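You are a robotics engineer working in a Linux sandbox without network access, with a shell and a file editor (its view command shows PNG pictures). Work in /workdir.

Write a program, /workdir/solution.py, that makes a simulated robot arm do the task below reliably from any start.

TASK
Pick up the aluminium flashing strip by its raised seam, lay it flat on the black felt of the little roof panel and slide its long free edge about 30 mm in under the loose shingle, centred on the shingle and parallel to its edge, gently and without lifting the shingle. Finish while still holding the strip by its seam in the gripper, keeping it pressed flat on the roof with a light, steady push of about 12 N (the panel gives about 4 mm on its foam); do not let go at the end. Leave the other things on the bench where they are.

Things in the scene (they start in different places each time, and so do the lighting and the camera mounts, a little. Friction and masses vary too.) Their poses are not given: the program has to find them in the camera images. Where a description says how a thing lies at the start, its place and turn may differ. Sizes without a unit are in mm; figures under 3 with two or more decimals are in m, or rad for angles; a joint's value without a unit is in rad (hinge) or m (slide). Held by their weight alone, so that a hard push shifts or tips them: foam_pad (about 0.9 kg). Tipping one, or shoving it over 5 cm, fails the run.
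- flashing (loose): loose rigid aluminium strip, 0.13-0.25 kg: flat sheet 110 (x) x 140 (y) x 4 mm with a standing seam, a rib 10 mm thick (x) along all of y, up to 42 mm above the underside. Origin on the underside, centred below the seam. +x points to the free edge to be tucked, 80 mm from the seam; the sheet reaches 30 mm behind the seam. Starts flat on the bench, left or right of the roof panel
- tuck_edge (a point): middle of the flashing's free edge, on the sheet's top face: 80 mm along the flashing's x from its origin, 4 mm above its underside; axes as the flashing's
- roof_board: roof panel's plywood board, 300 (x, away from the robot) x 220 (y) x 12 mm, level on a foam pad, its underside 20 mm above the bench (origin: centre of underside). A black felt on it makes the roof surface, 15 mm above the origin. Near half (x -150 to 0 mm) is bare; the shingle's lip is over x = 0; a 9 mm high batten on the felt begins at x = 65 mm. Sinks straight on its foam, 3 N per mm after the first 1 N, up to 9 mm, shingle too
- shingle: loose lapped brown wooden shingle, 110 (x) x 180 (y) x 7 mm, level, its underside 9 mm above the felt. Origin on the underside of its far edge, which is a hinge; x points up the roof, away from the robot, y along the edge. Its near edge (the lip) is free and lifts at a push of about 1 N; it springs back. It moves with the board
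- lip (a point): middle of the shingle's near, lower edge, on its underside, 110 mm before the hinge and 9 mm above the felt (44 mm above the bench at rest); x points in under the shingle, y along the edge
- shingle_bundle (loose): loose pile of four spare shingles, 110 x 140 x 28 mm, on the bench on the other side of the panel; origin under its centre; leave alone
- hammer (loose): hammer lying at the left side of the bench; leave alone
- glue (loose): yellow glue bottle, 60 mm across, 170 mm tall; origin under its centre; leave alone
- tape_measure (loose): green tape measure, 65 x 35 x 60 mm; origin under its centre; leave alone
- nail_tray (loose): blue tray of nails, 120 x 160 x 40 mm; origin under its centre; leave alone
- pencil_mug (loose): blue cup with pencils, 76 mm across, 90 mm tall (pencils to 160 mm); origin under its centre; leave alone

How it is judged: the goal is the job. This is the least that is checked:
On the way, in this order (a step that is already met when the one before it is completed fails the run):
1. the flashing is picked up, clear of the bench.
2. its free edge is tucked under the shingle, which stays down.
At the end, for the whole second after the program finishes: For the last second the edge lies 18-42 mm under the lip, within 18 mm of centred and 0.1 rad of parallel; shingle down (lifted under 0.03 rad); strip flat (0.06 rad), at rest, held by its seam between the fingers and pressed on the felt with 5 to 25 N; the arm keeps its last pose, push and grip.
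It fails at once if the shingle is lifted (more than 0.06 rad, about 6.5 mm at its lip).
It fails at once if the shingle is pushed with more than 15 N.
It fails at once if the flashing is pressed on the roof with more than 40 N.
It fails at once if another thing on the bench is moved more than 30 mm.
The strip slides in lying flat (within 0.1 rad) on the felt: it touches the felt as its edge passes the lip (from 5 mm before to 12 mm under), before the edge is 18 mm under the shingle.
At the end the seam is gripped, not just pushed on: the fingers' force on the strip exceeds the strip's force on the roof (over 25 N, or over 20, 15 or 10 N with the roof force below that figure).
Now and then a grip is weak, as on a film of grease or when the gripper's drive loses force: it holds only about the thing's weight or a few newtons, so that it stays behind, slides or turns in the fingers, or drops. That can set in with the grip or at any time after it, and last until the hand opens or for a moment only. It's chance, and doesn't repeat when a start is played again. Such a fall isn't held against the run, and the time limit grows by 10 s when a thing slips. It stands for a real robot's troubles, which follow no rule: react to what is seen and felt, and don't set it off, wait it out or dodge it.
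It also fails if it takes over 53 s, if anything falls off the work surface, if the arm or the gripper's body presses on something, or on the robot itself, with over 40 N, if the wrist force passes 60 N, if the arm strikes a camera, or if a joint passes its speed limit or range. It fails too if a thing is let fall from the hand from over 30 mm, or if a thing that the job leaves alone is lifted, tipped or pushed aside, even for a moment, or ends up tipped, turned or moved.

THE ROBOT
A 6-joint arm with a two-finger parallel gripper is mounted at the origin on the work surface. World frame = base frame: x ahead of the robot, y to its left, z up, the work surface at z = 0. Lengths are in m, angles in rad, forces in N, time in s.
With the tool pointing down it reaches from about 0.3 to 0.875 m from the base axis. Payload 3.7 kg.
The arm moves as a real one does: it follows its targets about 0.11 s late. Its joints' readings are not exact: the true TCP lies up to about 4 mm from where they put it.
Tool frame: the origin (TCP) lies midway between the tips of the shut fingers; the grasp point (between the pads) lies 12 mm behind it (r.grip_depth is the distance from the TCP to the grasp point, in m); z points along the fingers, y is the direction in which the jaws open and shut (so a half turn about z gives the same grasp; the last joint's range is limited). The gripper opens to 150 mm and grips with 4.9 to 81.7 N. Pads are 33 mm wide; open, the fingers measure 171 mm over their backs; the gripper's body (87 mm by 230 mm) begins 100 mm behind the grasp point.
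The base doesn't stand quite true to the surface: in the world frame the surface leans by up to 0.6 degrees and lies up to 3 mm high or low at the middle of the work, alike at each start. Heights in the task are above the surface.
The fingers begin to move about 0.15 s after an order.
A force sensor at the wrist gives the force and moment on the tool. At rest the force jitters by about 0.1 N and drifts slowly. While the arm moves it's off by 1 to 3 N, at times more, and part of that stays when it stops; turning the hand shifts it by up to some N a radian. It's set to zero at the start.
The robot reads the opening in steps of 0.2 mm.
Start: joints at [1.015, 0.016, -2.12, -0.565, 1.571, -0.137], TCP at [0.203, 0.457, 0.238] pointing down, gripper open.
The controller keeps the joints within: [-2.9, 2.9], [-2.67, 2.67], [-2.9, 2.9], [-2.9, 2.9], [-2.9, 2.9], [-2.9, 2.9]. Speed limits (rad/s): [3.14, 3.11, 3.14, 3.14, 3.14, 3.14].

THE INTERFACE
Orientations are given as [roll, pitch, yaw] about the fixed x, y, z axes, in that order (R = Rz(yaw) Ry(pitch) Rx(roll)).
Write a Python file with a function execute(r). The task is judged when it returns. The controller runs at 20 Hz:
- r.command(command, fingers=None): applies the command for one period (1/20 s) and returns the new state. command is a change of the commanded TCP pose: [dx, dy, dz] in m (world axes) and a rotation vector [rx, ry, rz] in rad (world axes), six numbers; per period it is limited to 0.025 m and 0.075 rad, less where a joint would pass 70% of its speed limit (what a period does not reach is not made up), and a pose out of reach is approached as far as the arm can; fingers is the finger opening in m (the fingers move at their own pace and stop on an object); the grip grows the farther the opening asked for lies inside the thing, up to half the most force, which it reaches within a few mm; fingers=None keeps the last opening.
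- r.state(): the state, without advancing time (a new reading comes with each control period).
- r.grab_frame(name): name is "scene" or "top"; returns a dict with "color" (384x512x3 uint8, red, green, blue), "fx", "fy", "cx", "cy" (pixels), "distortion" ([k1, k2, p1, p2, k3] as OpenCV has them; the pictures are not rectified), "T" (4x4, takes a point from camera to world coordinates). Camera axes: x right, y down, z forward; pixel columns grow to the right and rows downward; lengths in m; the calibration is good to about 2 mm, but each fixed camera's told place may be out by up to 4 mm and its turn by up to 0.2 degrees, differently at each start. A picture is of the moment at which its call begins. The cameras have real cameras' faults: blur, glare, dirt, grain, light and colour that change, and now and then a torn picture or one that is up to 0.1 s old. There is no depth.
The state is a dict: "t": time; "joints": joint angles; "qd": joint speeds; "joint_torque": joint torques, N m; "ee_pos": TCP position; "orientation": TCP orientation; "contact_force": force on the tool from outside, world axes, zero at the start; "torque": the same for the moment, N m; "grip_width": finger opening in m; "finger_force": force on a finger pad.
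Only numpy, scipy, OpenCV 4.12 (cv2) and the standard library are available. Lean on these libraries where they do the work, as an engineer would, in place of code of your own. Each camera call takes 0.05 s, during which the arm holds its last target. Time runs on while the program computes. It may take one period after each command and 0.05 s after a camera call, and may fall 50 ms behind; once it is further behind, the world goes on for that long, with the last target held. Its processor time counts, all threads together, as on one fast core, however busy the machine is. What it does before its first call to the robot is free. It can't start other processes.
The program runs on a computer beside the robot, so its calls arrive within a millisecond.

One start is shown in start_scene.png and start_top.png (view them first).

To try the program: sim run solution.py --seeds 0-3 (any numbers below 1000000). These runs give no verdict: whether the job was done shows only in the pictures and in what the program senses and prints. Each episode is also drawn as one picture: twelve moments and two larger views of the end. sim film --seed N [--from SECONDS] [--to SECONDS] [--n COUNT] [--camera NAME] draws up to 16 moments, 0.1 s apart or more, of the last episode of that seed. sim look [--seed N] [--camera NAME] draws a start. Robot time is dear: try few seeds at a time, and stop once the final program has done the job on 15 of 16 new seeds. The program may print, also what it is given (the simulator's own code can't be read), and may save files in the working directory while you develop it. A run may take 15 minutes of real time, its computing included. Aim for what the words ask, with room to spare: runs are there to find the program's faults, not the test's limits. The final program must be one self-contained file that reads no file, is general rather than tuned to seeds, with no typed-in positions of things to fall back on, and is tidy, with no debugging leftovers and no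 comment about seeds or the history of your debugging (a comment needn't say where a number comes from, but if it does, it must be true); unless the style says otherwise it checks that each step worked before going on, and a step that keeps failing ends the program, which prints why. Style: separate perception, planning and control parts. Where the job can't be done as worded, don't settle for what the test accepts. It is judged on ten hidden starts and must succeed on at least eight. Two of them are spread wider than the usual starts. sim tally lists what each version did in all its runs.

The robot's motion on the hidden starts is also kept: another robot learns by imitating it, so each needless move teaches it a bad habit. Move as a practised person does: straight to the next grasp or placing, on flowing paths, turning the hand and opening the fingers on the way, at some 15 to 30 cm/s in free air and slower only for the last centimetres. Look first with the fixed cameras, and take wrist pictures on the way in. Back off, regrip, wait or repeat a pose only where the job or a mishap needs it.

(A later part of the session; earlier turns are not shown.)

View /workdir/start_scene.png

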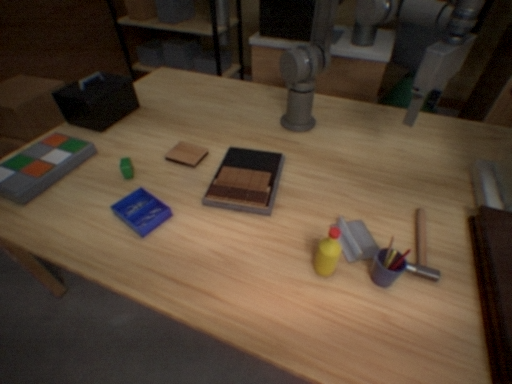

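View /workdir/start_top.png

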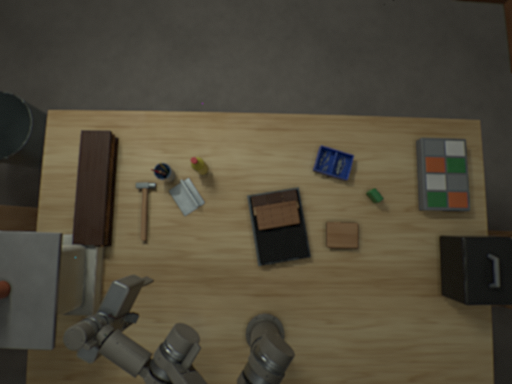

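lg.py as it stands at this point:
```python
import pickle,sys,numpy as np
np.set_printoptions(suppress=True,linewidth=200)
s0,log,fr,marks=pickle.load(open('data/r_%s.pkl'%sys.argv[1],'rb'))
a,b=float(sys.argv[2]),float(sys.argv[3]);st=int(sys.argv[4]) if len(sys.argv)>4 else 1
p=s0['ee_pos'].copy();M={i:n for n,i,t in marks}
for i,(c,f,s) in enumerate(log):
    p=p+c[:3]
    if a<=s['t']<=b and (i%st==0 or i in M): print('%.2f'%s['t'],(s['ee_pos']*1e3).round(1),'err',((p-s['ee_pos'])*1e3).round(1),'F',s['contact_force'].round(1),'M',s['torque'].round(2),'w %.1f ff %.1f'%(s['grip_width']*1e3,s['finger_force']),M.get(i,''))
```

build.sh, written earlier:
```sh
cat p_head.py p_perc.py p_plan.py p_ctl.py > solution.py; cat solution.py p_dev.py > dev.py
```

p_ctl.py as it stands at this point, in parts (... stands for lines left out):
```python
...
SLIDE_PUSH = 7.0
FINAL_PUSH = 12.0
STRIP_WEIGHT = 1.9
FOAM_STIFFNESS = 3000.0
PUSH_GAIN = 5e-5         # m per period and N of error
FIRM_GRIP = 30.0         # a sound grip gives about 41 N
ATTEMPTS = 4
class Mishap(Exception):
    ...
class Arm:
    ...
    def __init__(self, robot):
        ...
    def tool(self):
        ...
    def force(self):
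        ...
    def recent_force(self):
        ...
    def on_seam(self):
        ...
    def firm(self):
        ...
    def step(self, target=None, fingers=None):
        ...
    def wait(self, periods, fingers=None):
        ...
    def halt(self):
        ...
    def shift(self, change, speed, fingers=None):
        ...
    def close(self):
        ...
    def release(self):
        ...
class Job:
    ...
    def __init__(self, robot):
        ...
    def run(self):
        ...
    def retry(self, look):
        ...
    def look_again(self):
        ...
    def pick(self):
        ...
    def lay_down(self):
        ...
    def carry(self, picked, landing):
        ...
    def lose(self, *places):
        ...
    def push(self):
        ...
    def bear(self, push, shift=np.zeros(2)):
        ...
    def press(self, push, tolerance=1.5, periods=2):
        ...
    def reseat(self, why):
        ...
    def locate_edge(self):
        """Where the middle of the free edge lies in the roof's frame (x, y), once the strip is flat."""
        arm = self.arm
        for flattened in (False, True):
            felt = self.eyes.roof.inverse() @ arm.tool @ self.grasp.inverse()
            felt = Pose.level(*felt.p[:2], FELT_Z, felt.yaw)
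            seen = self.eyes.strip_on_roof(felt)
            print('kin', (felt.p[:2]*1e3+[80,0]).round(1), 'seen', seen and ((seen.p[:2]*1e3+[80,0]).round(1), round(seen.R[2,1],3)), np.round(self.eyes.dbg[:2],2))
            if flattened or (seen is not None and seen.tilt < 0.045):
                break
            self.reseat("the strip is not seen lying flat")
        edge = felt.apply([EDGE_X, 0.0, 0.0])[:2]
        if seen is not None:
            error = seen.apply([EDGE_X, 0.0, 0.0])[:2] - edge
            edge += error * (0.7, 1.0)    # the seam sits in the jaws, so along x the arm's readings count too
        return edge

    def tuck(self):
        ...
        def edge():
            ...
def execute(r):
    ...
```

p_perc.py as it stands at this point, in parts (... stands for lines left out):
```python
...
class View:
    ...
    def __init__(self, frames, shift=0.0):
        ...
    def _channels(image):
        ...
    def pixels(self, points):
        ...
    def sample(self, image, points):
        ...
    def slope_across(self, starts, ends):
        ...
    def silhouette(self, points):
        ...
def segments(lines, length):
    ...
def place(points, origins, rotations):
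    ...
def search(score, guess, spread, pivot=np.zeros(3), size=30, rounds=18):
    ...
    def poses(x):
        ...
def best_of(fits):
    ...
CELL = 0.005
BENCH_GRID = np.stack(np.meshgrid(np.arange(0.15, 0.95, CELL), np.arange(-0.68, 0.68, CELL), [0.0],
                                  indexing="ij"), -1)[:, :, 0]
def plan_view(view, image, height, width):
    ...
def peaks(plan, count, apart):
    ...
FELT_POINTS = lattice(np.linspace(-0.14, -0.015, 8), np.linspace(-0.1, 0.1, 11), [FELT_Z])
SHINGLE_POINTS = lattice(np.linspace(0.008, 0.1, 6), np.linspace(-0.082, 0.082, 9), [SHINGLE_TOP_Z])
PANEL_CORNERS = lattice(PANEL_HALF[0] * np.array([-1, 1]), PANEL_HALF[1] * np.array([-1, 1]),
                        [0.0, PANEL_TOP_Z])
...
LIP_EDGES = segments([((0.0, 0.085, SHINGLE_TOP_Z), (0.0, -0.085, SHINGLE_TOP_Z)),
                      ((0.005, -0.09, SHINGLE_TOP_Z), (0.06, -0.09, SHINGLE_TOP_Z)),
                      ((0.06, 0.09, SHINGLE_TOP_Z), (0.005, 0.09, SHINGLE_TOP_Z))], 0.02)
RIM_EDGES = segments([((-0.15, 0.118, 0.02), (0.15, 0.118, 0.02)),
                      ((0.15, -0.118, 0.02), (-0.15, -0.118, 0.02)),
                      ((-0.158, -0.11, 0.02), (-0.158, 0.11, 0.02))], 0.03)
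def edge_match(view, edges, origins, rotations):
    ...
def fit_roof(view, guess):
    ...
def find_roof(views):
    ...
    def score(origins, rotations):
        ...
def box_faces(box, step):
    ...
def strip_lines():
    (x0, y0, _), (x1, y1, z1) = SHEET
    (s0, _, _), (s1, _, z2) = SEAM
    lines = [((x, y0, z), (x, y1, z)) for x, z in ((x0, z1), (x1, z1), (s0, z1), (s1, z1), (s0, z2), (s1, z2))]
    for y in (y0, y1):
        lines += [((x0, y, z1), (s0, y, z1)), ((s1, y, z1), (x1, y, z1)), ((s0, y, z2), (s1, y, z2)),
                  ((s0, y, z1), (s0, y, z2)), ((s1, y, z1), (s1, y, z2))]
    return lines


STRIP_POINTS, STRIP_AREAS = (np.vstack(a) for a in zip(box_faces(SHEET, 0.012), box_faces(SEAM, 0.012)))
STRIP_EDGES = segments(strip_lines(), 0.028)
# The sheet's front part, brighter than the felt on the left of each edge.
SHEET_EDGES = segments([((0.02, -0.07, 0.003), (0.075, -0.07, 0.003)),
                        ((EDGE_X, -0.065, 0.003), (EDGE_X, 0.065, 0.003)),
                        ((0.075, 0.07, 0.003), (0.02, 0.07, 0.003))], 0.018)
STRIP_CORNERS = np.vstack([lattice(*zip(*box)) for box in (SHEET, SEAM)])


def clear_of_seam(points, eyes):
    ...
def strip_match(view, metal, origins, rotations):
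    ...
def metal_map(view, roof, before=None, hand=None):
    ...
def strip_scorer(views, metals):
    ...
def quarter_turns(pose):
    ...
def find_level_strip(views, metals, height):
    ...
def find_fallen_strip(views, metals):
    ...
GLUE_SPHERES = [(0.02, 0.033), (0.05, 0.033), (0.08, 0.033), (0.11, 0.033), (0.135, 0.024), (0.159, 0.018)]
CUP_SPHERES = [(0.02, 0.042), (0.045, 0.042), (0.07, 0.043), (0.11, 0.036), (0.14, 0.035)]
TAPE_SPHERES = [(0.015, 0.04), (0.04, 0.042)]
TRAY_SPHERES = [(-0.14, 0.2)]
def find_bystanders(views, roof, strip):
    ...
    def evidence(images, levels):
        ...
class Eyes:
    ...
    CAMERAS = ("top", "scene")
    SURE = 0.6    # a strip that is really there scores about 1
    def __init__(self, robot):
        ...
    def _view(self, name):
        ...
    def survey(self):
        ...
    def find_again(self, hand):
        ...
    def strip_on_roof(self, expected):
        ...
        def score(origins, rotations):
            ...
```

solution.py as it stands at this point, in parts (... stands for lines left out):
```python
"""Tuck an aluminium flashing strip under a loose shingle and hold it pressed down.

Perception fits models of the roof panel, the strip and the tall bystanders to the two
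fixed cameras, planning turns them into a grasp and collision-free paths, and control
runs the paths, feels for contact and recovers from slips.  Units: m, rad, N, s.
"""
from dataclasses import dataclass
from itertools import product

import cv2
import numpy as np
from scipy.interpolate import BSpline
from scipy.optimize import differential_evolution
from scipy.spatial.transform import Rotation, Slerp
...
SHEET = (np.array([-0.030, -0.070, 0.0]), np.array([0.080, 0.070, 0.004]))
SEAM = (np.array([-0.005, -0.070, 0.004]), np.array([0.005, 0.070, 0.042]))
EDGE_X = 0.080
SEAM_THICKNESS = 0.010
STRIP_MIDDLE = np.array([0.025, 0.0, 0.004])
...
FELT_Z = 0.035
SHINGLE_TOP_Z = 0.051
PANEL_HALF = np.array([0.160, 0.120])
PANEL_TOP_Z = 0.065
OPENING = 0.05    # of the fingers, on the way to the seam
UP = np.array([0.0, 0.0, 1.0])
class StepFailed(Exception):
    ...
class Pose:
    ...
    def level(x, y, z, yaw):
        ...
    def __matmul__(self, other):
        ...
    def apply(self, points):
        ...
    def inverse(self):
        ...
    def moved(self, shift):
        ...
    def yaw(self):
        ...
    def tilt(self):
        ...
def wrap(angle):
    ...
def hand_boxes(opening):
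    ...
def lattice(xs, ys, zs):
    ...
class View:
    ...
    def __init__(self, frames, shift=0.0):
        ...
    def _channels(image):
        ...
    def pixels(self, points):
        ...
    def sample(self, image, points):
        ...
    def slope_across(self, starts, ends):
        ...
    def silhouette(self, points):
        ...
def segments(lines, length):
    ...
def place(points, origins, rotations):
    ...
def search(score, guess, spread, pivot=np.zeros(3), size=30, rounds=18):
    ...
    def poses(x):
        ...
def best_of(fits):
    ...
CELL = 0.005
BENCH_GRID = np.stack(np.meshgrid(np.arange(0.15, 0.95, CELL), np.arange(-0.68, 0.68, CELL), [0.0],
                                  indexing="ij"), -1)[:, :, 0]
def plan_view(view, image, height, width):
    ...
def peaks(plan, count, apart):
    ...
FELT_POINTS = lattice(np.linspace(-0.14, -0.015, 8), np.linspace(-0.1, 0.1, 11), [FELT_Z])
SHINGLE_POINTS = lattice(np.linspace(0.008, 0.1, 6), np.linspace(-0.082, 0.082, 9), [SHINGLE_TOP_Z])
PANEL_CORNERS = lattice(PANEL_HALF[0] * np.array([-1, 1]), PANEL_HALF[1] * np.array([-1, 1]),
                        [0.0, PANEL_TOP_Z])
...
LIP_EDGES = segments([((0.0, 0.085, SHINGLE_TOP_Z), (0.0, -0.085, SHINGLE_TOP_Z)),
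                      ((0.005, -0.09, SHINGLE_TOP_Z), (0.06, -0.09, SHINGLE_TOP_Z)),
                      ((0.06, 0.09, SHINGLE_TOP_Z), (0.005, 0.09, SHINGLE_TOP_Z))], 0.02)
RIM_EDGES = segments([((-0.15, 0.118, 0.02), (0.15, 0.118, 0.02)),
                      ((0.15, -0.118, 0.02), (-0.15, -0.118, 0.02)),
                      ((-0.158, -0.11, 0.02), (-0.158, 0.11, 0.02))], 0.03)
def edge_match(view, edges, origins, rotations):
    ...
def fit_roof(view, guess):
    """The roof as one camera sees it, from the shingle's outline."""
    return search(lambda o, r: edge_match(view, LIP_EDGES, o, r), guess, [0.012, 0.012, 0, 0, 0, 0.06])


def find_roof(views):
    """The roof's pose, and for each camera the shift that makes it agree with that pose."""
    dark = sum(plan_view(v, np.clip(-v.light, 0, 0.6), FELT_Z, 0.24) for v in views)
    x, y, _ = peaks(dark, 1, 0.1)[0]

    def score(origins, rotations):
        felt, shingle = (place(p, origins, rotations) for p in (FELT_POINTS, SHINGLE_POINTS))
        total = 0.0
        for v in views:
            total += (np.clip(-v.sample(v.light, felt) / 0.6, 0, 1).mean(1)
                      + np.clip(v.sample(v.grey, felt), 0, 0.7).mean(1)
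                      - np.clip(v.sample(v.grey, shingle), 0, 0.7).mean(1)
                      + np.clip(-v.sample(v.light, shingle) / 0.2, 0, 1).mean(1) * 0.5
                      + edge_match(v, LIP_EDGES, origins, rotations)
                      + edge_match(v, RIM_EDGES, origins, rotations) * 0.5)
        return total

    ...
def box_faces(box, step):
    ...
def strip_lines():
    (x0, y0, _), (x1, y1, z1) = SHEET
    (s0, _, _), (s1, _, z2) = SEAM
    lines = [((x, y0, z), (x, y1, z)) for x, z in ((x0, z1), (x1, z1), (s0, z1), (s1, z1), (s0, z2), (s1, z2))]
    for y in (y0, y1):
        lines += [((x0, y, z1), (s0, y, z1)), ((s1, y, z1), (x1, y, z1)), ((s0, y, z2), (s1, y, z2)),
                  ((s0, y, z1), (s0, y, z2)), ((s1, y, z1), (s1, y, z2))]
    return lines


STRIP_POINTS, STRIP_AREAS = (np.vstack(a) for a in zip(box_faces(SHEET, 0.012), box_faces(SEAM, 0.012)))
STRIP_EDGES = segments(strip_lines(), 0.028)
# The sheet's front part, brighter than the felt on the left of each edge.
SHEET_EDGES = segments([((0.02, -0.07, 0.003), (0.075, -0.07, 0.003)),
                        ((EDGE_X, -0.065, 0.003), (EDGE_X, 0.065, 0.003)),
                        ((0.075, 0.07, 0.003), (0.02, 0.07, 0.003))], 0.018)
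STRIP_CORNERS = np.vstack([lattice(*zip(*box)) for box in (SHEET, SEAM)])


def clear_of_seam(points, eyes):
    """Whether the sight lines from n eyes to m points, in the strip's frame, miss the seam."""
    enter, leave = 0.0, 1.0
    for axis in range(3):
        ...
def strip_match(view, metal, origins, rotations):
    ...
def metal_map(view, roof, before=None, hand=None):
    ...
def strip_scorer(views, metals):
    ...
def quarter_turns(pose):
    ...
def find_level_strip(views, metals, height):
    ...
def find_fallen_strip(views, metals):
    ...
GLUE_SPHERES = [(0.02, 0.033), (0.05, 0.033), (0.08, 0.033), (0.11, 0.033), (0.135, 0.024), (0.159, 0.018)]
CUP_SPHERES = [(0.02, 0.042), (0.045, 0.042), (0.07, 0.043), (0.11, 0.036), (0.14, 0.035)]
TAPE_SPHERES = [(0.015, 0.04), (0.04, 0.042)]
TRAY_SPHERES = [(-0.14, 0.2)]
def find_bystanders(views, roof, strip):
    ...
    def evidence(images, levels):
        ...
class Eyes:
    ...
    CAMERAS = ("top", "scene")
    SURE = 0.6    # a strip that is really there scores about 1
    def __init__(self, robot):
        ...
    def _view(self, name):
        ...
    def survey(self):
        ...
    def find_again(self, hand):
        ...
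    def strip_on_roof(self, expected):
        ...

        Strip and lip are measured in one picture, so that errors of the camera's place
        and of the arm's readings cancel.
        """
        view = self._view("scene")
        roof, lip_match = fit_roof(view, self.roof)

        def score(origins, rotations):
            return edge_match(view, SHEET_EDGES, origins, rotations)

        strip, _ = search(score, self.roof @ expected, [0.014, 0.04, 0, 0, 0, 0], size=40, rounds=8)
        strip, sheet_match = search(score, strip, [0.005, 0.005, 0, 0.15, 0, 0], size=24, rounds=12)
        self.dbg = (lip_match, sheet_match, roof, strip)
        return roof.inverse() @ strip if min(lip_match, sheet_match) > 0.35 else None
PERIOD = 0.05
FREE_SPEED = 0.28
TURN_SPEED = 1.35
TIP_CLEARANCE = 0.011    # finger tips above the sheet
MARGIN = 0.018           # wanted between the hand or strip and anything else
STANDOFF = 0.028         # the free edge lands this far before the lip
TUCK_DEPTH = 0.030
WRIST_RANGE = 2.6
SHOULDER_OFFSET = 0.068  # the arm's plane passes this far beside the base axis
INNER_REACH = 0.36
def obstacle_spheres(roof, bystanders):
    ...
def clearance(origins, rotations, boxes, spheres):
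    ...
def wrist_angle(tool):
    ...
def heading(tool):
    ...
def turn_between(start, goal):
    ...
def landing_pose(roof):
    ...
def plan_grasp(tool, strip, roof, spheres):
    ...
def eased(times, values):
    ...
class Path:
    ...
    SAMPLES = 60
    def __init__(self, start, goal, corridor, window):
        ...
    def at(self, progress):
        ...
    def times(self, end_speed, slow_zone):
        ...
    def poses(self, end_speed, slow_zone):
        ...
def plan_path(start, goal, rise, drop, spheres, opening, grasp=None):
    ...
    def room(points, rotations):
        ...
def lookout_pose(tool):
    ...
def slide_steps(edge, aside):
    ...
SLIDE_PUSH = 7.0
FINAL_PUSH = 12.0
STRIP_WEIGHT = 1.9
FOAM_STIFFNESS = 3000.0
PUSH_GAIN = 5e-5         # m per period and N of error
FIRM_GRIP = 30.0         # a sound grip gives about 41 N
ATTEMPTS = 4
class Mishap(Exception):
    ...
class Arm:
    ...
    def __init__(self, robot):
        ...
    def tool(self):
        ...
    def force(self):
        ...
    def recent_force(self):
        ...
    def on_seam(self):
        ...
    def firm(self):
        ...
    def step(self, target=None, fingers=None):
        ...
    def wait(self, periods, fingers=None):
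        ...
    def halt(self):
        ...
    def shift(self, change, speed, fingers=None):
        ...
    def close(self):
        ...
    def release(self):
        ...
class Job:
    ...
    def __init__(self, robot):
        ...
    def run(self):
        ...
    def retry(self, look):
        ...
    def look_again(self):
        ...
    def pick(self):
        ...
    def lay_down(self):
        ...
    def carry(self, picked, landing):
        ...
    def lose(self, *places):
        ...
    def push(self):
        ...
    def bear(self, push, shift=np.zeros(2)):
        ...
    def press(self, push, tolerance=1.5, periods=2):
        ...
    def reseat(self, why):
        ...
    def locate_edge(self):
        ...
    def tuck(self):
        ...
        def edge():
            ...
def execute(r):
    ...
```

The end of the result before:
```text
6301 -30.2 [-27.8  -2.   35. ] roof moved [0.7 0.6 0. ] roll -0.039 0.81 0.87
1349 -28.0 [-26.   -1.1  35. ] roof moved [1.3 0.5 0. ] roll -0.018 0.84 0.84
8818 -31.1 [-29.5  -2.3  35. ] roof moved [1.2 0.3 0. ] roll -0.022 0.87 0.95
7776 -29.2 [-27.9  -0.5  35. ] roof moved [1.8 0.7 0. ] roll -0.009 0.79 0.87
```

```bash
cd /workdir; sed -i 's/seen.tilt < 0.045/seen.tilt < 0.06/' p_ctl.py; sh build.sh; sim run dev.py --seeds 4-11 | grep -v "drawn\|printed"
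```

```text
seed 4: ran (13.81 s, 0.16 s of it while the program computed)
  peaks (forces smoothed over 0.04 s; joint_speed as a share of its limit): {'wrist_N': 12.74, 'joint_speed': 0.49}
    early -0.7 tare [ 1.5  0.9 -1.9]
    kin [-27.5   0.1] seen (array([-34.4,  -7.3]), np.float64(-0.024)) [0.75 0.98]
    Done: edge 30 mm under the lip, pressed with 11.7 N, gripped with 41 N.
    T 10.9 lean 0.00 sink 3.6
    TRUE depth 28.8
    log 3598 [('pick', 0.5), ('lay_down', 5.2), ('tuck', 8.1)]
seed 5: ran (12.31 s, 0.16 s of it while the program computed)
  peaks (forces smoothed over 0.04 s; joint_speed as a share of its limit): {'wrist_N': 12.3, 'joint_speed': 0.51}
    early 1.7 tare [-0.1 -0.3 -1.9]
    kin [-27.6   0.1] seen (array([-27.6,  -0.7]), np.float64(-0.046)) [0.86 0.94]
    Done: edge 30 mm under the lip, pressed with 11.8 N, gripped with 41 N.
    T 9.3 lean 0.00 sink 3.9
    TRUE depth 27.3
    log 5882 [('pick', 0.5), ('lay_down', 3.4), ('tuck', 6.6)]
seed 6: ran (12.96 s, 0.16 s of it while the program computed)
  peaks (forces smoothed over 0.04 s; joint_speed as a share of its limit): {'wrist_N': 13.18, 'joint_speed': 0.5}
    early 1.9 tare [-0.6  0.2 -1.3]
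    kin [-27.6   0.3] seen (array([-29.2,   3.4]), np.float64(-0.043)) [0.72 0.96]
    Done: edge 30 mm under the lip, pressed with 11.7 N, gripped with 41 N.
    T 9.9 lean 0.00 sink 4.1
    TRUE depth 27.5
    log 8040 [('pick', 0.5), ('lay_down', 3.6), ('tuck', 7.0)]
seed 7: ran (15.06 s, 0.16 s of it while the program computed)
  peaks (forces smoothed over 0.04 s; joint_speed as a share of its limit): {'wrist_N': 11.85, 'joint_speed': 0.49}
    early -0.1 tare [-0.6 -0.3 -1.4]
    kin [-27.6  -0. ] seen (array([-29.7,  -1.5]), np.float64(-0.011)) [0.75 0.86]
    Done: edge 31 mm under the lip, pressed with 11.6 N, gripped with 41 N.
    T 12.1 lean 0.00 sink 4.0
    TRUE depth 28.8
    log 5104 [('pick', 0.5), ('lay_down', 5.0), ('tuck', 8.9)]
seed 8: ran (14.15 s, 0.15 s of it while the program computed)
  peaks (forces smoothed over 0.04 s; joint_speed as a share of its limit): {'wrist_N': 12.31, 'joint_speed': 0.34}
    early 1.8 tare [ 0.6  1.7 -0.8]
    kin [-27.5   0.1] seen (array([-29.9,  -4.2]), np.float64(-0.015)) [0.61 0.99]
    Done: edge 30 mm under the lip, pressed with 11.5 N, gripped with 41 N.
    T 11.3 lean 0.56 sink 4.0
    TRUE depth 30.8
    log 8364 [('pick', 0.5), ('lay_down', 3.4), ('tuck', 8.5)]
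seed 9: ran (12.31 s, 0.16 s of it while the program computed)
  peaks (forces smoothed over 0.04 s; joint_speed as a share of its limit): {'wrist_N': 13.42, 'joint_speed': 0.49}
    early 1.5 tare [ 0.1 -0.  -1.8]
    kin [-27.6   0.1] seen (array([-27.3,   1.5]), np.float64(-0.02)) [0.84 0.8 ]
    Done: edge 30 mm under the lip, pressed with 11.7 N, gripped with 41 N.
    T 9.4 lean 0.00 sink 3.9
    TRUE depth 28.5
    log 3590 [('pick', 0.5), ('lay_down', 3.5), ('tuck', 6.7)]
seed 10: ran (14.25 s, 0.15 s of it while the program computed)
  peaks (forces smoothed over 0.04 s; joint_speed as a share of its limit): {'wrist_N': 12.06, 'joint_speed': 0.49}
    early 0.2 tare [ 0.6 -0.6 -1.9]
    kin [-27.5   0.2] seen (array([-29.1,   4.7]), np.float64(-0.025)) [0.81 0.87]
    Done: edge 31 mm under the lip, pressed with 11.7 N, gripped with 41 N.
    T 11.2 lean 0.00 sink 4.0
    TRUE depth 27.3
    log 1300 [('pick', 0.5), ('lay_down', 4.5), ('tuck', 8.3)]
seed 11: ran (12.86 s, 0.16 s of it while the program computed)
  peaks (forces smoothed over 0.04 s; joint_speed as a share of its limit): {'wrist_N': 13.72, 'joint_speed': 0.56}
    early 2.3 tare [ 0.  -0.3 -1.3]
    kin [-27.8   0.3] seen (array([-31.7,  -2. ]), np.float64(-0.014)) [0.68 1.  ]
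    Done: edge 30 mm under the lip, pressed with 11.9 N, gripped with 41 N.
    T 10.0 lean 0.00 sink 4.1
    TRUE depth 29.3
    log 7688 [('pick', 0.5), ('lay_down', 3.2), ('tuck', 7.2)]
8 run
```

```bash
cd /workdir; python3 - <<'E'
s=open('p_perc.py').read()
i=s.index('        def score(origins, rotations):\n            return edge_match(view, SHEET_EDGES'); j=s.index('        self.dbg')
s=s[:i]+'''        strip, sheet_match = search(partial(edge_match, view, SHEET_EDGES), self.roof @ expected,
                                    [0.014, 0.04, 0, 0, 0, 0], size=40, rounds=14)
        strip, _ = search(partial(edge_match, view, FREE_EDGE), strip, [0.004, 0, 0, 0.2, 0, 0], size=16, rounds=12)
'''+s[j:]
s=s.replace("lambda o, r: edge_match(view, LIP_EDGES, o, r)","partial(edge_match, view, LIP_EDGES)")
s=s.replace('''STRIP_CORNERS =''','''FREE_EDGE = segments([((EDGE_X, -0.063, 0.003), (EDGE_X, 0.063, 0.003))], 0.014)
STRIP_CORNERS =''')
open('p_perc.py','w').write(s)
h=open('p_head.py').read().replace("from itertools","from functools import partial\nfrom itertools");open('p_head.py','w').write(h)
E
sh build.sh
cat > t5.py <<'E'
import glob,pickle,numpy as np
exec(open('solution.py').read())
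class R0:
    def __init__(s,fr): s.fr=list(fr)
    def grab_frame(s,n): return s.fr.pop(0)
for f in sorted(glob.glob('data/r_*.pkl')):
    s0,log,fr,marks=pickle.load(open(f,'rb'))
    e=Eyes(R0(fr));s=e.survey();st=log[fr[6]['i']-1][2]
    tool=Pose(st['ee_pos'],Rotation.from_euler('xyz',st['orientation']).as_matrix())
    exp=e.roof.inverse()@Pose.level(*tool.p[:2],FELT_Z,e.roof.yaw)
    rel=e.strip_on_roof(exp);q,m,roof,strip=e.dbg
    M=np.mean([l[2]['torque']-np.cross([0,0,-.22],l[2]['contact_force']*[1,1,0]) for l in log[fr[6]['i']+15:fr[6]['i']+30]],0)@e.roof.R
    print(f,(rel.p*1e3+[80,0,0]).round(1),'roll %.3f dyaw %.3f'%(rel.R[2,1],rel.yaw),'%.2f %.2f'%(q,m),M.round(2),'stripyaw %.2f y %.2f'%(s.yaw,s.p[1]))
E
python3 t5.py
```

```text
data/r_1300.pkl [-29.2   4.2  35. ] roll -0.012 dyaw -0.001 0.81 0.87 [-0.43 -0.19 -0.24] stripyaw 2.14 y -0.22
data/r_1349.pkl [-25.9  -0.8  35. ] roll -0.017 dyaw 0.009 0.84 0.84 [-0.07 -0.55  0.06] stripyaw 0.67 y -0.45
data/r_3590.pkl [-27.2   1.7  35. ] roll -0.004 dyaw 0.004 0.84 0.80 [-0.17 -0.09 -0.04] stripyaw 1.11 y 0.29
data/r_3598.pkl [-34.3  -7.2  35. ] roll -0.003 dyaw -0.017 0.75 0.98 [-0.06 -0.18 -0.01] stripyaw 0.88 y -0.40
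data/r_5104.pkl [-29.7  -1.6  35. ] roll 0.002 dyaw -0.001 0.75 0.86 [-0.38 -0.44 -0.21] stripyaw 2.43 y -0.38
data/r_5882.pkl [-27.7  -0.1  35. ] roll -0.008 dyaw 0.006 0.86 0.94 [-0.2  -0.18 -0.05] stripyaw 0.84 y 0.20
data/r_6301.pkl [-27.7  -1.9  35. ] roll -0.010 dyaw -0.001 0.81 0.87 [ 0.27 -0.19  0.06] stripyaw -0.50 y -0.17
data/r_7688.pkl [-30.4  -1.8  35. ] roll 0.013 dyaw 0.002 0.68 1.00 [-0.34 -0.24 -0.22] stripyaw -1.84 y 0.44
data/r_7776.pkl [-27.3  -0.5  35. ] roll -0.017 dyaw -0.001 0.79 0.87 [-0.35 -0.38 -0.23] stripyaw 1.79 y -0.42
data/r_8040.pkl [-29.6   2.9  35. ] roll -0.011 dyaw 0.004 0.72 0.96 [-0.46 -0.22 -0.28] stripyaw -1.41 y 0.30
data/r_8364.pkl [-29.9  -4.4  35. ] roll 0.002 dyaw 0.000 0.61 0.99 [-0.54 -0.22  0.43] stripyaw -2.84 y 0.40
data/r_8818.pkl [-29.1  -1.8  35. ] roll -0.005 dyaw -0.002 0.87 0.95 [ 0.04 -0.11 -0.01] stripyaw -0.55 y -0.21
```

```bash
cd /workdir; sed -i 's/seen.tilt < 0.06/seen.tilt < 0.035/' p_ctl.py; sed -i 's/((EDGE_X, -0.065, 0.003), (EDGE_X, 0.065, 0.003))/((EDGE_X, -0.065, 0.002), (EDGE_X, 0.065, 0.002))/; s/((EDGE_X, -0.063, 0.003), (EDGE_X, 0.063, 0.003))/((EDGE_X, -0.063, 0.002), (EDGE_X, 0.063, 0.002))/' p_perc.py
cat > p_fault.py <<'E'

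def drop_at(y=None,z=None):
    st={'n':0}
    def f(q,c,fg):
        j=q.job
        if q.marks[-1][0]=='lay_down' and st['n']==0:
            p=j.eyes.roof.inverse().apply(j.arm.tool.p)
            if (y is not None and abs(p[1])<y and (z is None or p[2]<z)) or (y is None and p[2]>z): st['n']=1; print('DROP at',p.round(3))
        if 0<st['n']<6: st['n']+=1; return c,0.03
        return c,fg
    return f
def misgrasp(roll,dz):
    st={'a':0,'b':0}
    def f(q,c,fg):
        j=q.job;c=np.array(c);ax=j.arm.target.R[:,1]
        if q.marks[-1][0]=='pick' and st['a']<20 and j.arm.tool.p[2]<.2: st['a']+=1; st['r']=st.get('r',0); c[2]+=dz/20; k=1
        elif q.marks[-1][0]=='lay_down' and st['b']<10 and j.arm.tool.p[2]>.075: st['b']+=1; c[2]-=dz/10; k=-2
        else: k=0
        st['ang']=st.get('ang',0.)
        # keep the extra turn about the jaw axis
        new=st['ang']+k*roll/20
        c[3:]+=ax*(new-st['ang']); st['ang']=new
        return c,fg
    return f
PROBE=False
E
cat > fr.sh <<'E'
n=f_$$_$2.py; (cat dev.py p_fault.py; echo "FAULT=$1") > $n; echo "== $1"; sim run $n --seeds $2 | grep -v "printed\|run$"; rm $n
E
sh build.sh
sh fr.sh "misgrasp(0.06,0.0)" 5;  sh fr.sh "misgrasp(0.3,0.006)" 9; sh fr.sh "drop_at(z=0.025)" 10; sh fr.sh "drop_at(y=0.17)" 4-7
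```

```text
== misgrasp(0.06,0.0)
seed 5: ran (11.84 s, 0.14 s of it while the program computed)
  peaks (forces smoothed over 0.04 s; joint_speed as a share of its limit): {'wrist_N': 11.96, 'joint_speed': 0.52}
    early 5.4 tare [-0.2 -0.1 -2.1]
    5.9 s: the strip may have moved in the fingers, gripping again
    kin [-27.7   0.3] seen (array([-28.7,  -0.3]), np.float64(-0.009)) [0.86 0.93]
    Done: edge 30 mm under the lip, pressed with 11.6 N, gripped with 41 N.
    T 10.5 lean 0.00 sink 3.1
    log 5882 [('pick', 0.4), ('lay_down', 3.4), ('reseat', 5.9), ('tuck', 7.8)]
seed 5 drawn, picture: /workdir/pics/film_33_5.png
== misgrasp(0.3,0.006)
seed 9: ran (12.35 s, 0.15 s of it while the program computed)
  peaks (forces smoothed over 0.04 s; joint_speed as a share of its limit): {'wrist_N': 13.15, 'joint_speed': 0.54}
    early 26.3 tare [ 0.3 -0.7 -1.6]
    5.5 s: the strip may have moved in the fingers, gripping again
    kin [-27.1   2.5] seen (array([-28. ,   5.7]), np.float64(-0.013)) [0.85 0.79]
    Done: edge 30 mm under the lip, pressed with 11.9 N, gripped with 41 N.
    T 11.1 lean 0.00 sink 3.4
    log 3590 [('pick', 0.5), ('lay_down', 3.5), ('reseat', 5.5), ('tuck', 8.3)]
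seed 9 drawn, picture: /workdir/pics/film_34_9.png
== drop_at(z=0.025)
seed 10: ran (18.36 s, 0.66 s of it while the program computed)
  peaks (forces smoothed over 0.04 s; joint_speed as a share of its limit): {'wrist_N': 11.67, 'joint_speed': 0.49}
    DROP at [-0.003 -0.292  0.028]
    5.2 s: the strip slipped out of the fingers
    found [ 0.519 -0.207  0.   ] [0.   0.   2.11]
    early -0.0 tare [ 0.7 -0.3 -2.2]
    kin [-27.6   0.2] seen (array([-30.4,   5.2]), np.float64(-0.004)) [0.81 0.86]
    Done: edge 30 mm under the lip, pressed with 11.7 N, gripped with 41 N.
    T 17.1 lean 0.00 sink 3.7
    log 1300 [('pick', 0.5), ('lay_down', 4.5), ('look_again', 5.2), ('pick', 7.9), ('lay_down', 10.5), ('tuck', 14.1)]
seed 10 drawn, picture: /workdir/pics/film_35_10.png
== drop_at(y=0.17)
seed 4: ran (18.67 s, 0.72 s of it while the program computed)
  peaks (forces smoothed over 0.04 s; joint_speed as a share of its limit): {'wrist_N': 12.03, 'joint_speed': 0.49}
    DROP at [-0.073 -0.167  0.099]
    6.5 s: the strip slipped out of the fingers
    found [ 0.477 -0.16   0.035] [0.   0.   0.11]
    early 0.9 tare [ 0.6  1.  -2.4]
    kin [-27.6   0.2] seen (array([-34.2,  -9.2]), np.float64(-0.009)) [0.73 0.98]
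    Done: edge 30 mm under the lip, pressed with 11.6 N, gripped with 41 N.
    T 17.4 lean 0.00 sink 4.1
    log 3598 [('pick', 0.5), ('lay_down', 5.2), ('look_again', 6.5), ('pick', 9.1), ('lay_down', 11.5), ('tuck', 14.6)]
seed 5: ran (17.35 s, 0.75 s of it while the program computed)
  peaks (forces smoothed over 0.04 s; joint_speed as a share of its limit): {'wrist_N': 12.45, 'joint_speed': 0.51}
    DROP at [-0.204  0.163  0.094]
    4.5 s: the strip slipped out of the fingers
    found [0.445 0.092 0.025] [-0.31 -0.03  0.18]
    early 4.3 tare [ 0.1 -0.  -1.6]
    11.9 s: the strip may have moved in the fingers, gripping again
    kin [-27.8   0.3] seen (array([-28.7,  -0.9]), np.float64(-0.015)) [0.86 0.94]
    Done: edge 30 mm under the lip, pressed with 11.2 N, gripped with 41 N.
    T 16.1 lean 0.00 sink 3.2
    log 5882 [('pick', 0.5), ('lay_down', 3.4), ('look_again', 4.5), ('pick', 6.9), ('lay_down', 9.2), ('reseat', 11.9), ('tuck', 13.4)]
seed 6: ran (17.82 s, 0.72 s of it while the program computed)
  peaks (forces smoothed over 0.04 s; joint_speed as a share of its limit): {'wrist_N': 13.13, 'joint_speed': 0.55}
    DROP at [0.005 0.168 0.096]
    4.8 s: the strip slipped out of the fingers
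    found [0.509 0.208 0.015] [-0.2  -0.34 -0.72]
    early -5.9 tare [ 0.6 -0.6 -2. ]
    12.5 s: the strip may have moved in the fingers, gripping again
    kin [-27.8   0.2] seen (array([-31. ,   5.9]), np.float64(-0.008)) [0.72 0.96]
    Done: edge 30 mm under the lip, pressed with 12.0 N, gripped with 41 N.
    T 16.5 lean 0.00 sink 2.7
    log 8040 [('pick', 0.5), ('lay_down', 3.5), ('look_again', 4.8), ('pick', 7.4), ('lay_down', 9.9), ('reseat', 12.5), ('tuck', 13.8)]
seed 7: ran (20.77 s, 0.72 s of it while the program computed)
  peaks (forces smoothed over 0.04 s; joint_speed as a share of its limit): {'wrist_N': 11.4, 'joint_speed': 0.55}
    DROP at [-0.095 -0.167  0.099]
    6.9 s: the strip slipped out of the fingers
    found [ 0.451 -0.168  0.027] [ 0.25 -0.3   0.81]
    early 0.6 tare [-0.9 -0.7 -1.8]
    14.4 s: the strip may have moved in the fingers, gripping again
    kin [-27.1   0.2] seen (array([-29.4,  -4.3]), np.float64(-0.003)) [0.75 0.87]
    Done: edge 30 mm under the lip, pressed with 11.4 N, gripped with 41 N.
    T 19.5 lean 0.00 sink 2.9
    log 5104 [('pick', 0.5), ('lay_down', 5.0), ('look_again', 6.9), ('pick', 9.4), ('lay_down', 11.8), ('reseat', 14.4), ('tuck', 16.7)]
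seed 4 drawn, picture: /workdir/pics/film_39_4.png
seed 5 drawn, picture: /workdir/pics/film_39_5.png
seed 6 drawn, picture: /workdir/pics/film_39_6.png
seed 7 drawn, picture: /workdir/pics/film_39_7.png
```

View /workdir/pics/film_39_6.png

```bash
cd /workdir; python3 lg.py 1300 4.6 5.4; echo; python3 lg.py 5882 11.6 13.6; echo;  python3 lg.py 3590 5.2 8.4 2; echo; python3 lg.py 8040 9.3 10.3
```

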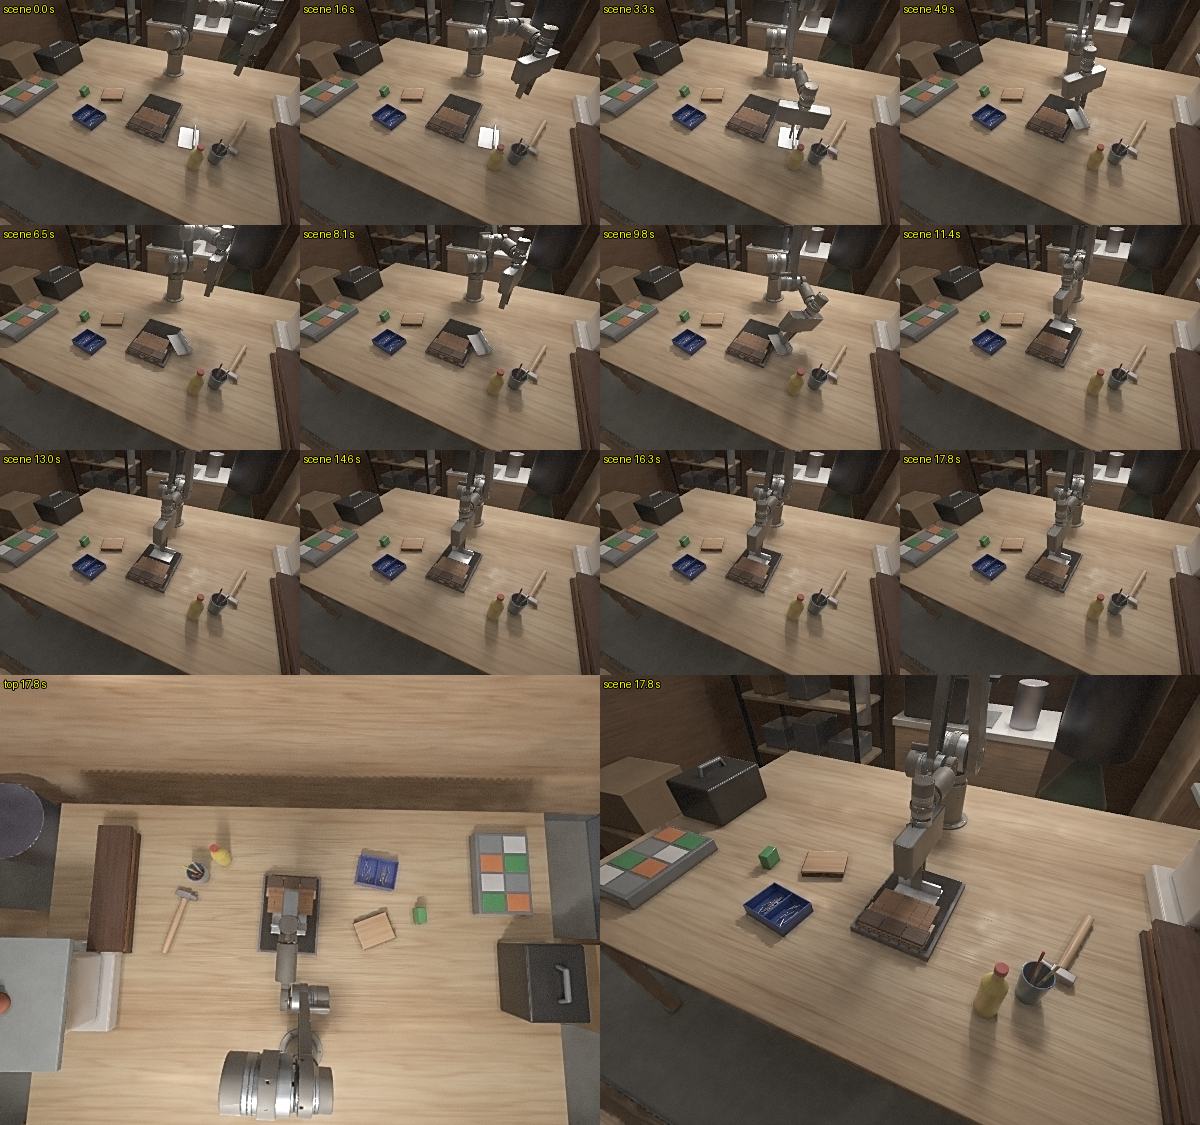

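```text
4.60 [ 526.3 -221.5   15.6] err [-0.2  0.1 -0.4] F [ 0.1 -0.7  0.6] M [-0.34 -0.04  0.  ] w 9.8 ff 40.8 lay_down
4.65 [ 526.3 -221.6   15.6] err [-0.2  0.1  0.8] F [-0.  -1.   0.6] M [-0.32 -0.05 -0.03] w 9.8 ff 40.8 
4.70 [ 526.2 -221.4   15.7] err [-0.1 -0.   3.4] F [ 0.5 -0.8 -0.9] M [-0.2  -0.21  0.02] w 9.8 ff 40.8 
4.75 [ 525.4 -220.9   16. ] err [ 0.6 -0.5  7.5] F [ 0.1  0.1 -3.4] M [-0.05 -0.05 -0.01] w 9.8 ff 40.8 
4.80 [ 524.6 -220.4   17.9] err [ 1.4 -1.  11.9] F [ 0.1 -0.  -3.4] M [-0.07 -0.02  0.01] w 9.8 ff 40.8 
4.85 [ 524.1 -220.1   21.9] err [ 1.9 -1.1 15.7] F [ 0.8  0.4 -2.8] M [-0.02 -0.01  0.01] w 9.8 ff 40.8 
4.90 [ 524.1 -220.    28.2] err [ 1.8 -0.5 18.8] F [-1.3  1.2 -3. ] M [-0.06 -0.03 -0.02] w 9.8 ff 40.8 
4.95 [ 524.2 -219.7   36.3] err [ 1.3  1.2 21.4] F [ 1.3  0.3 -3.9] M [-0.11 -0.06  0.01] w 9.8 ff 40.8 
5.00 [ 524.3 -218.9   45.8] err [ 0.3  4.8 22. ] F [-1.1 -0.9 -2.2] M [-0.14 -0.05 -0.  ] w 9.8 ff 40.8 
5.05 [ 524.3 -216.9   56.4] err [-1.3 10.3 19.7] F [-0.5 -2.7 -2.8] M [-0.2  -0.01  0.02] w 9.8 ff 40.8 
5.10 [ 524.6 -213.1   67.3] err [-3.7 16.4 14.4] F [ 0.2 -2.6 -1.2] M [-0.14 -0.05  0.01] w 13.7 ff 0.0 
5.15 [ 524.8 -207.3   76.8] err [-0.5 -4.3 -8.1] F [-2.9  1.8  2.3] M [ 0.23  0.06 -0.01] w 20.8 ff 0.0 
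5.20 [ 526.  -205.9   80.2] err [ -1.7  -5.7 -11.2] F [-0.5  2.3  3. ] M [ 0.13 -0.02 -0.01] w 26.7 ff 0.0 look_again
5.25 [ 526.1 -207.9   76.7] err [-1.8 -3.6 -6.6] F [0.  0.3 0.7] M [-0.04 -0.04 -0.  ] w 28.8 ff 0.0 
5.30 [ 524.7 -209.5   71.8] err [-0.5 -2.1  0.9] F [ 0.6 -1.5 -1.1] M [-0.08  0.02 -0.  ] w 29.6 ff 0.0 
5.35 [ 523.6 -210.2   69.6] err [ 0.7 -1.4  7.6] F [ 0.4 -0.5 -1.9] M [-0.09 -0.01  0.01] w 33.7 ff 0.0 
5.40 [ 522.6 -210.2   70.2] err [ 1.4 -1.4 13.1] F [ 0.9 -0.1 -2. ] M [-0.04 -0.01  0.01] w 41.0 ff 0.0 

11.60 [500.9 -32.4  53.5] err [-0.  -0.1 -1.1] F [-0.1  0.3  1.3] M [ 0.22 -0.25  0.01] w 9.8 ff 40.8 
11.65 [501.  -32.5  53.3] err [-0.1 -0.  -1.1] F [-0.6 -0.3  2.1] M [0.19 0.05 0.07] w 9.8 ff 40.8 
11.70 [501.  -32.5  53.1] err [-0.1  0.  -1. ] F [-2.1 -0.5  2.9] M [0.14 0.29 0.12] w 9.8 ff 40.8 
11.75 [501.  -32.5  52.8] err [-0.1  0.  -0.9] F [-3.3 -1.1  3. ] M [0.11 0.47 0.15] w 9.8 ff 40.9 
11.80 [501.1 -32.5  52.6] err [-0.2  0.  -0.8] F [-4.  -1.1  3.9] M [0.18 0.62 0.2 ] w 9.8 ff 40.9 
11.85 [501.1 -32.6  52.4] err [-0.2  0.1 -0.7] F [-3.7 -0.8  4.5] M [0.25 0.59 0.22] w 9.8 ff 40.9 
11.90 [501.2 -32.5  52.3] err [-0.3  0.1 -0.6] F [-3.7 -0.9  4.4] M [0.29 0.62 0.21] w 9.8 ff 40.9 
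11.95 [501.2 -32.6  52.2] err [-0.3  0.1 -0.5] F [-4.2 -0.6  4.4] M [0.29 0.69 0.25] w 9.8 ff 40.9 reseat
12.00 [501.2 -32.5  52.1] err [-0.3  0.1 -0.4] F [-4.1 -0.7  4.6] M [0.28 0.69 0.24] w 9.8 ff 40.9 
12.05 [501.2 -32.6  52.1] err [-0.3  0.1 -0.4] F [-4.1 -0.5  5. ] M [0.28 0.7  0.22] w 9.8 ff 40.9 
12.10 [501.2 -32.6  52. ] err [-0.3  0.2 -0.3] F [ 0.3 -0.   0.1] M [-0.04 -0.02  0.02] w 13.7 ff 0.0 
12.15 [501.1 -32.6  51.9] err [-0.2  0.1 -0.2] F [-0.1 -0.1  0.4] M [-0.02  0.02  0.  ] w 19.0 ff 0.0 
12.20 [501.1 -32.6  51.8] err [-0.2  0.1 -0.1] F [ 0.1 -0.3  0. ] M [-0.01 -0.01  0.01] w 21.0 ff 0.0 
12.25 [501.1 -32.6  51.8] err [-0.2  0.1 -0.1] F [ 0.1 -0.1 -0.1] M [-0.02  0.    0.  ] w 21.6 ff 0.0 
12.30 [501.  -32.6  51.8] err [-0.1  0.1 -0.1] F [-0.2  0.1 -0.1] M [-0.01  0.01  0.  ] w 22.0 ff 0.0 
12.35 [501.  -32.6  51.8] err [-0.1  0.1 -0.2] F [-0.1 -0.  -0.2] M [-0.02  0.01  0.01] w 22.0 ff 0.0 
12.40 [501.  -32.5  51.8] err [-0.1  0.  -0.5] F [ 0.  -0.2  0.3] M [-0.03  0.    0.  ] w 22.0 ff 0.0 
12.45 [501.  -32.4  51.7] err [-0.1 -0.  -0.8] F [-0.  -0.3 -0.1] M [-0.01  0.02 -0.  ] w 22.0 ff 0.0 
12.50 [501.1 -32.5  51.4] err [-0.2 -0.  -1. ] F [ 0.  -0.2  0.1] M [-0.02  0.01  0.01] w 22.0 ff 0.0 
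12.55 [501.  -32.4  51. ] err [-0.2 -0.1 -1. ] F [-0.1 -0.4 -0.4] M [-0.02  0.02  0.01] w 22.0 ff 0.0 
12.60 [501.  -32.4  50.6] err [-0.1 -0.1 -0.6] F [-0.   0.  -0.1] M [-0.04  0.02  0.01] w 22.0 ff 0.0 
12.65 [500.9 -32.4  50.2] err [ 0.  -0.1 -0.2] F [-0.  -0.4 -0.1] M [-0.02  0.02  0.02] w 22.0 ff 0.0 
12.70 [500.8 -32.4  50. ] err [ 0.1 -0.1  0. ] F [-0.1 -0.2 -0. ] M [-0.04  0.02 -0.  ] w 22.0 ff 0.0 
12.75 [500.8 -32.4  50. ] err [ 0.1 -0.1  0. ] F [-0.1 -0.2  0.1] M [-0.03  0.01 -0.  ] w 22.0 ff 0.0 
12.80 [500.9 -32.4  50. ] err [ 0.  -0.1 -0. ] F [ 0.1 -0.3  0.2] M [-0.03  0.03  0.01] w 18.2 ff 0.0 
12.85 [500.9 -32.4  50. ] err [ 0.  -0.1 -0. ] F [-0.2 -0.2  0.2] M [-0.04  0.01  0.02] w 11.0 ff 0.0 
12.90 [500.9 -32.4  50.1] err [-0.1 -0.1 -0.1] F [-1.2 -0.6  0.6] M [-0.13  0.09 -0.03] w 9.8 ff 40.8 
12.95 [500.9 -32.4  50.1] err [-0.1 -0.1 -0.1] F [-0.9 -0.7  0.4] M [-0.14  0.06 -0.04] w 9.8 ff 40.8 
13.00 [500.9 -32.4  50.1] err [-0.  -0.1 -0.3] F [-0.6 -0.8  0.4] M [-0.16  0.05 -0.03] w 9.8 ff 40.8 
13.05 [500.9 -32.4  50.1] err [-0.  -0.1 -0.5] F [-1.2 -0.5  0.5] M [-0.13  0.18 -0.03] w 9.8 ff 40.8 
13.10 [500.9 -32.4  50. ] err [-0.  -0.1 -0.7] F [-1.7 -0.3  0.7] M [-0.11  0.23 -0.03] w 9.8 ff 40.8 
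13.15 [500.9 -32.4  49.9] err [-0.  -0.  -0.8] F [-2.1 -0.4  1. ] M [-0.1   0.26 -0.02] w 9.8 ff 40.8 
13.20 [500.9 -32.4  49.6] err [-0.  -0.1 -0.8] F [-2.3 -0.4  1.2] M [-0.09  0.35 -0.  ] w 9.8 ff 40.8 
13.25 [500.9 -32.4  49.4] err [-0.  -0.1 -0.7] F [-2.9 -0.4  2.3] M [-0.1   0.45 -0.05] w 9.8 ff 40.8 
13.30 [501.  -32.4  49.2] err [-0.1 -0.1 -0.7] F [-2.9 -0.3  2.7] M [-0.07  0.46 -0.01] w 9.8 ff 40.8 
13.35 [501.  -32.4  49. ] err [-0.1 -0.1 -0.6] F [-3.  -0.   3.2] M [-0.04  0.53 -0.  ] w 9.8 ff 40.8 
13.40 [501.  -32.4  48.9] err [-0.1 -0.1 -0.6] F [-3.3 -0.1  3.7] M [-0.03  0.56 -0.02] w 9.8 ff 40.8 
13.45 [501.  -32.4  48.8] err [-0.1 -0.1 -0.5] F [-3.3 -0.2  4.1] M [-0.03  0.6  -0.  ] w 9.8 ff 40.8 

5.20 [434.9  42.4  82.5] err [-0.2 -2.3 -7.1] F [-0.3 -0.3 -1.4] M [-0.07  0.07 -0.02] w 9.8 ff 40.8 
5.30 [434.6  40.8  76.2] err [ 0.  -1.4 -4.9] F [ 0.2 -0.5 -0.8] M [ 0.08  0.15 -0.03] w 9.8 ff 40.8 
5.40 [435.1  40.5  72.4] err [-0.1  0.1  1.8] F [-3.5 -0.7 10.7] M [0.64 1.46 0.21] w 9.8 ff 40.9 
5.50 [434.9  40.7  73.1] err [ 0.1 -0.1  1.5] F [-3.9 -0.5  6.4] M [0.18 1.09 0.18] w 9.8 ff 40.8 
5.60 [434.9  40.8  74.8] err [ 0.1 -0.2 -0.1] F [-3.  -0.7  3.7] M [0.06 1.04 0.19] w 9.8 ff 40.8 reseat
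5.70 [434.9  40.8  74.9] err [ 0.2 -0.2 -0.2] F [-2.7 -0.5  3.3] M [0.07 0.92 0.16] w 9.8 ff 40.8 
5.80 [435.1  40.6  75. ] err [-0.   0.1 -0.3] F [-0.8 -1.7  1.3] M [-0.27  0.37  0.05] w 10.0 ff 6.1 
5.90 [435.3  40.5  74.9] err [-0.3  0.2 -2.6] F [-1.4 -1.1  1.4] M [-0.26  0.45  0.08] w 10.2 ff 5.5 
6.00 [436.2  40.4  73.5] err [-1.1  0.3 -3.6] F [-1.5 -2.7  3.7] M [-0.52  0.58  0.09] w 10.2 ff 7.3 
6.10 [435.9  40.5  70.6] err [-0.9  0.2 -3.1] F [ 0.5 -0.8 -0.6] M [-0.17  0.02  0.01] w 10.2 ff 3.2 
6.20 [435.3  40.7  67.6] err [-0.3  0.  -2.5] F [ 0.2 -0.4 -1.1] M [-0.16  0.   -0.01] w 10.0 ff 3.3 
6.30 [435.2  40.7  65.1] err [-0.1 -0.  -2.4] F [ 0.3 -1.  -0.1] M [-0.2   0.06  0.02] w 10.0 ff 3.6 
6.40 [435.2  40.7  62.7] err [-0.1 -0.1 -2.4] F [-0.2 -0.9 -0.5] M [-0.2   0.05  0.  ] w 10.0 ff 3.7 
6.50 [435.1  40.8  60.4] err [-0.1 -0.1 -2.5] F [ 1.1 -0.3  0.2] M [-0.18  0.06  0.01] w 10.0 ff 3.9 
6.60 [435.2  40.8  58. ] err [-0.1 -0.1 -2.5] F [-0.  -0.8 -0.3] M [-0.2   0.04  0.01] w 10.0 ff 4.1 
6.70 [435.3  40.7  55.8] err [-0.3 -0.1 -2.7] F [-1.9 -1.6  4.4] M [-0.3   0.72  0.03] w 10.2 ff 7.3 
6.80 [435.3  40.7  53.6] err [-0.3 -0.1 -1.7] F [-4.7 -1.6 10.1] M [-0.33  1.25  0.02] w 10.2 ff 7.0 
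6.90 [435.4  40.7  52.4] err [-0.3 -0.1 -0.5] F [-5.5 -1.6 12.7] M [-0.37  1.45  0.02] w 10.2 ff 6.9 
7.00 [435.1  41.   52. ] err [-0.1 -0.4 -0.1] F [-0.4  0.1 -0.1] M [-0.02  0.04 -0.01] w 19.0 ff 0.0 
7.10 [435.1  41.1  52. ] err [-0.1 -0.4 -0.1] F [-0.1 -0.1  0. ] M [-0.    0.01 -0.  ] w 21.6 ff 0.0 
7.20 [435.1  41.   52. ] err [-0.1 -0.4 -0.2] F [-0.1 -0.1  0.1] M [-0.01  0.03  0.  ] w 22.0 ff 0.0 
7.30 [435.1  41.1  51.9] err [-0.  -0.4 -0.9] F [-0.3  0.   0. ] M [-0.    0.02 -0.01] w 22.0 ff 0.0 
7.40 [435.2  41.   51.3] err [-0.2 -0.3 -1.2] F [-0.1 -0.2  0.2] M [-0.02  0.02 -0.01] w 22.0 ff 0.0 
7.50 [435.   40.9  50.3] err [ 0.  -0.3 -0.3] F [-0.3 -0.2 -0.5] M [-0.    0.03 -0.01] w 22.0 ff 0.0 
7.60 [434.9  40.9  50. ] err [ 0.1 -0.3 -0. ] F [-0.2  0.1 -0.1] M [-0.01  0.03 -0.  ] w 22.0 ff 0.0 
7.70 [435.   40.9  50. ] err [ 0.  -0.2 -0. ] F [-0.1  0.  -0. ] M [-0.01  0.02 -0.01] w 11.0 ff 0.0 
7.80 [435.   40.9  50.1] err [ 0.  -0.2 -0.1] F [-0.5  0.5  1. ] M [0.03 0.25 0.02] w 9.8 ff 40.8 
7.90 [435.   40.9  50.1] err [ 0.  -0.2 -0.5] F [-1.3  0.5  1. ] M [0.05 0.46 0.  ] w 9.8 ff 40.8 
8.00 [435.   40.9  49.8] err [ 0.  -0.2 -0.7] F [-1.6  0.5  1.8] M [0.06 0.55 0.01] w 9.8 ff 40.8 
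8.10 [435.   40.9  49.4] err [-0.  -0.2 -0.6] F [-2.2  0.3  2.9] M [0.07 0.73 0.  ] w 9.8 ff 40.8 
8.20 [435.1  40.9  49. ] err [-0.  -0.2 -0.5] F [-2.5  0.4  3.7] M [ 0.08  0.85 -0.01] w 9.8 ff 40.8 
8.30 [435.1  40.9  48.8] err [-0.  -0.2 -0.4] F [-2.9  0.5  4.4] M [0.09 0.96 0.  ] w 9.8 ff 40.8 

9.32 [506.1 216.4  36.8] err [ 0.6 -2.1 -4.9] F [ 1.2 -0.3 -0.1] M [0.41 0.13 0.01] w 50.0 ff 0.0 
9.38 [506.5 215.5  34.5] err [ 0.4 -1.8 -4.2] F [ 1.7 -0.5 -0.1] M [ 0.4   0.13 -0.  ] w 50.0 ff 0.0 
9.43 [506.7 214.6  32.3] err [ 0.3 -1.3 -3. ] F [ 0.7 -0.4 -0.6] M [0.41 0.12 0.02] w 50.0 ff 0.0 
9.47 [506.8 213.9  30.6] err [ 0.3 -0.7 -1.6] F [ 0.   0.  -0.5] M [0.4  0.12 0.01] w 50.0 ff 0.0 
9.53 [506.8 213.4  29.5] err [ 0.2 -0.3 -0.6] F [ 0.1 -0.3 -0.6] M [0.4  0.14 0.  ] w 50.0 ff 0.0 
9.57 [506.9 213.3  29.1] err [ 0.1 -0.1 -0.2] F [ 0.1 -0.3 -0.1] M [0.4  0.12 0.  ] w 46.3 ff 0.0 
9.62 [507.1 213.3  29.2] err [-0.  -0.2 -0.3] F [ 0.3 -0.3  0.3] M [0.4  0.14 0.02] w 39.0 ff 0.0 
9.68 [507.2 213.4  29.3] err [-0.1 -0.3 -0.3] F [ 0.2 -0.2  0.1] M [0.4  0.13 0.01] w 30.8 ff 0.0 
9.72 [507.2 213.4  29.3] err [-0.1 -0.3 -0.3] F [ 0.1 -0.1  0.2] M [ 0.39  0.14 -0.  ] w 22.1 ff 0.0 
9.78 [507.4 213.3  29.4] err [-0.3 -0.2 -0.5] F [ 1.3 -0.2  1.9] M [ 0.2  -0.09  0.06] w 13.3 ff 0.6 
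9.82 [507.6 213.3  29.6] err [-0.5 -0.2 -0.6] F [ 1.2 -0.9  2.7] M [ 0.26 -0.24  0.05] w 9.8 ff 40.7 
9.88 [507.6 213.3  29.6] err [-0.5 -0.2 -0.7] F [ 1.  -0.6  1.8] M [ 0.35 -0.17 -0.02] w 9.8 ff 40.7 
9.93 [507.6 213.3  29.6] err [-0.5 -0.2 -0.6] F [ 1.  -0.5  1.9] M [ 0.33 -0.17  0.01] w 9.8 ff 40.7 
9.97 [507.6 213.3  29.6] err [-0.5 -0.2 -0.4] F [ 1.  -0.5  1.9] M [ 0.34 -0.18  0.01] w 9.8 ff 40.7 lay_down
10.03 [507.6 213.3  29.6] err [-0.5 -0.2  0.8] F [-0.1  0.3  1.8] M [ 0.48  0.17 -0.03] w 9.8 ff 40.9 
10.07 [507.4 213.3  29.6] err [-0.3 -0.1  3.4] F [1.3 0.9 0.5] M [ 0.68 -0.13  0.09] w 9.8 ff 40.8 
10.12 [506.6 212.9  30.1] err [0.5 0.1 7.3] F [ 0.6 -0.  -2. ] M [0.59 0.2  0.01] w 9.8 ff 40.8 
10.18 [505.6 212.5  32. ] err [ 1.4  0.5 11.7] F [ 0.8 -0.5 -2.9] M [ 0.63  0.24 -0.01] w 9.8 ff 40.8 
10.22 [505.  212.2  36. ] err [ 1.9  0.6 15.6] F [-0.4 -1.  -2. ] M [ 0.63  0.26 -0.  ] w 9.8 ff 40.8 
10.28 [504.8 212.1  42.2] err [ 1.7 -0.1 18.9] F [ 0.2 -0.3 -2.6] M [0.66 0.23 0.  ] w 9.8 ff 40.8
```

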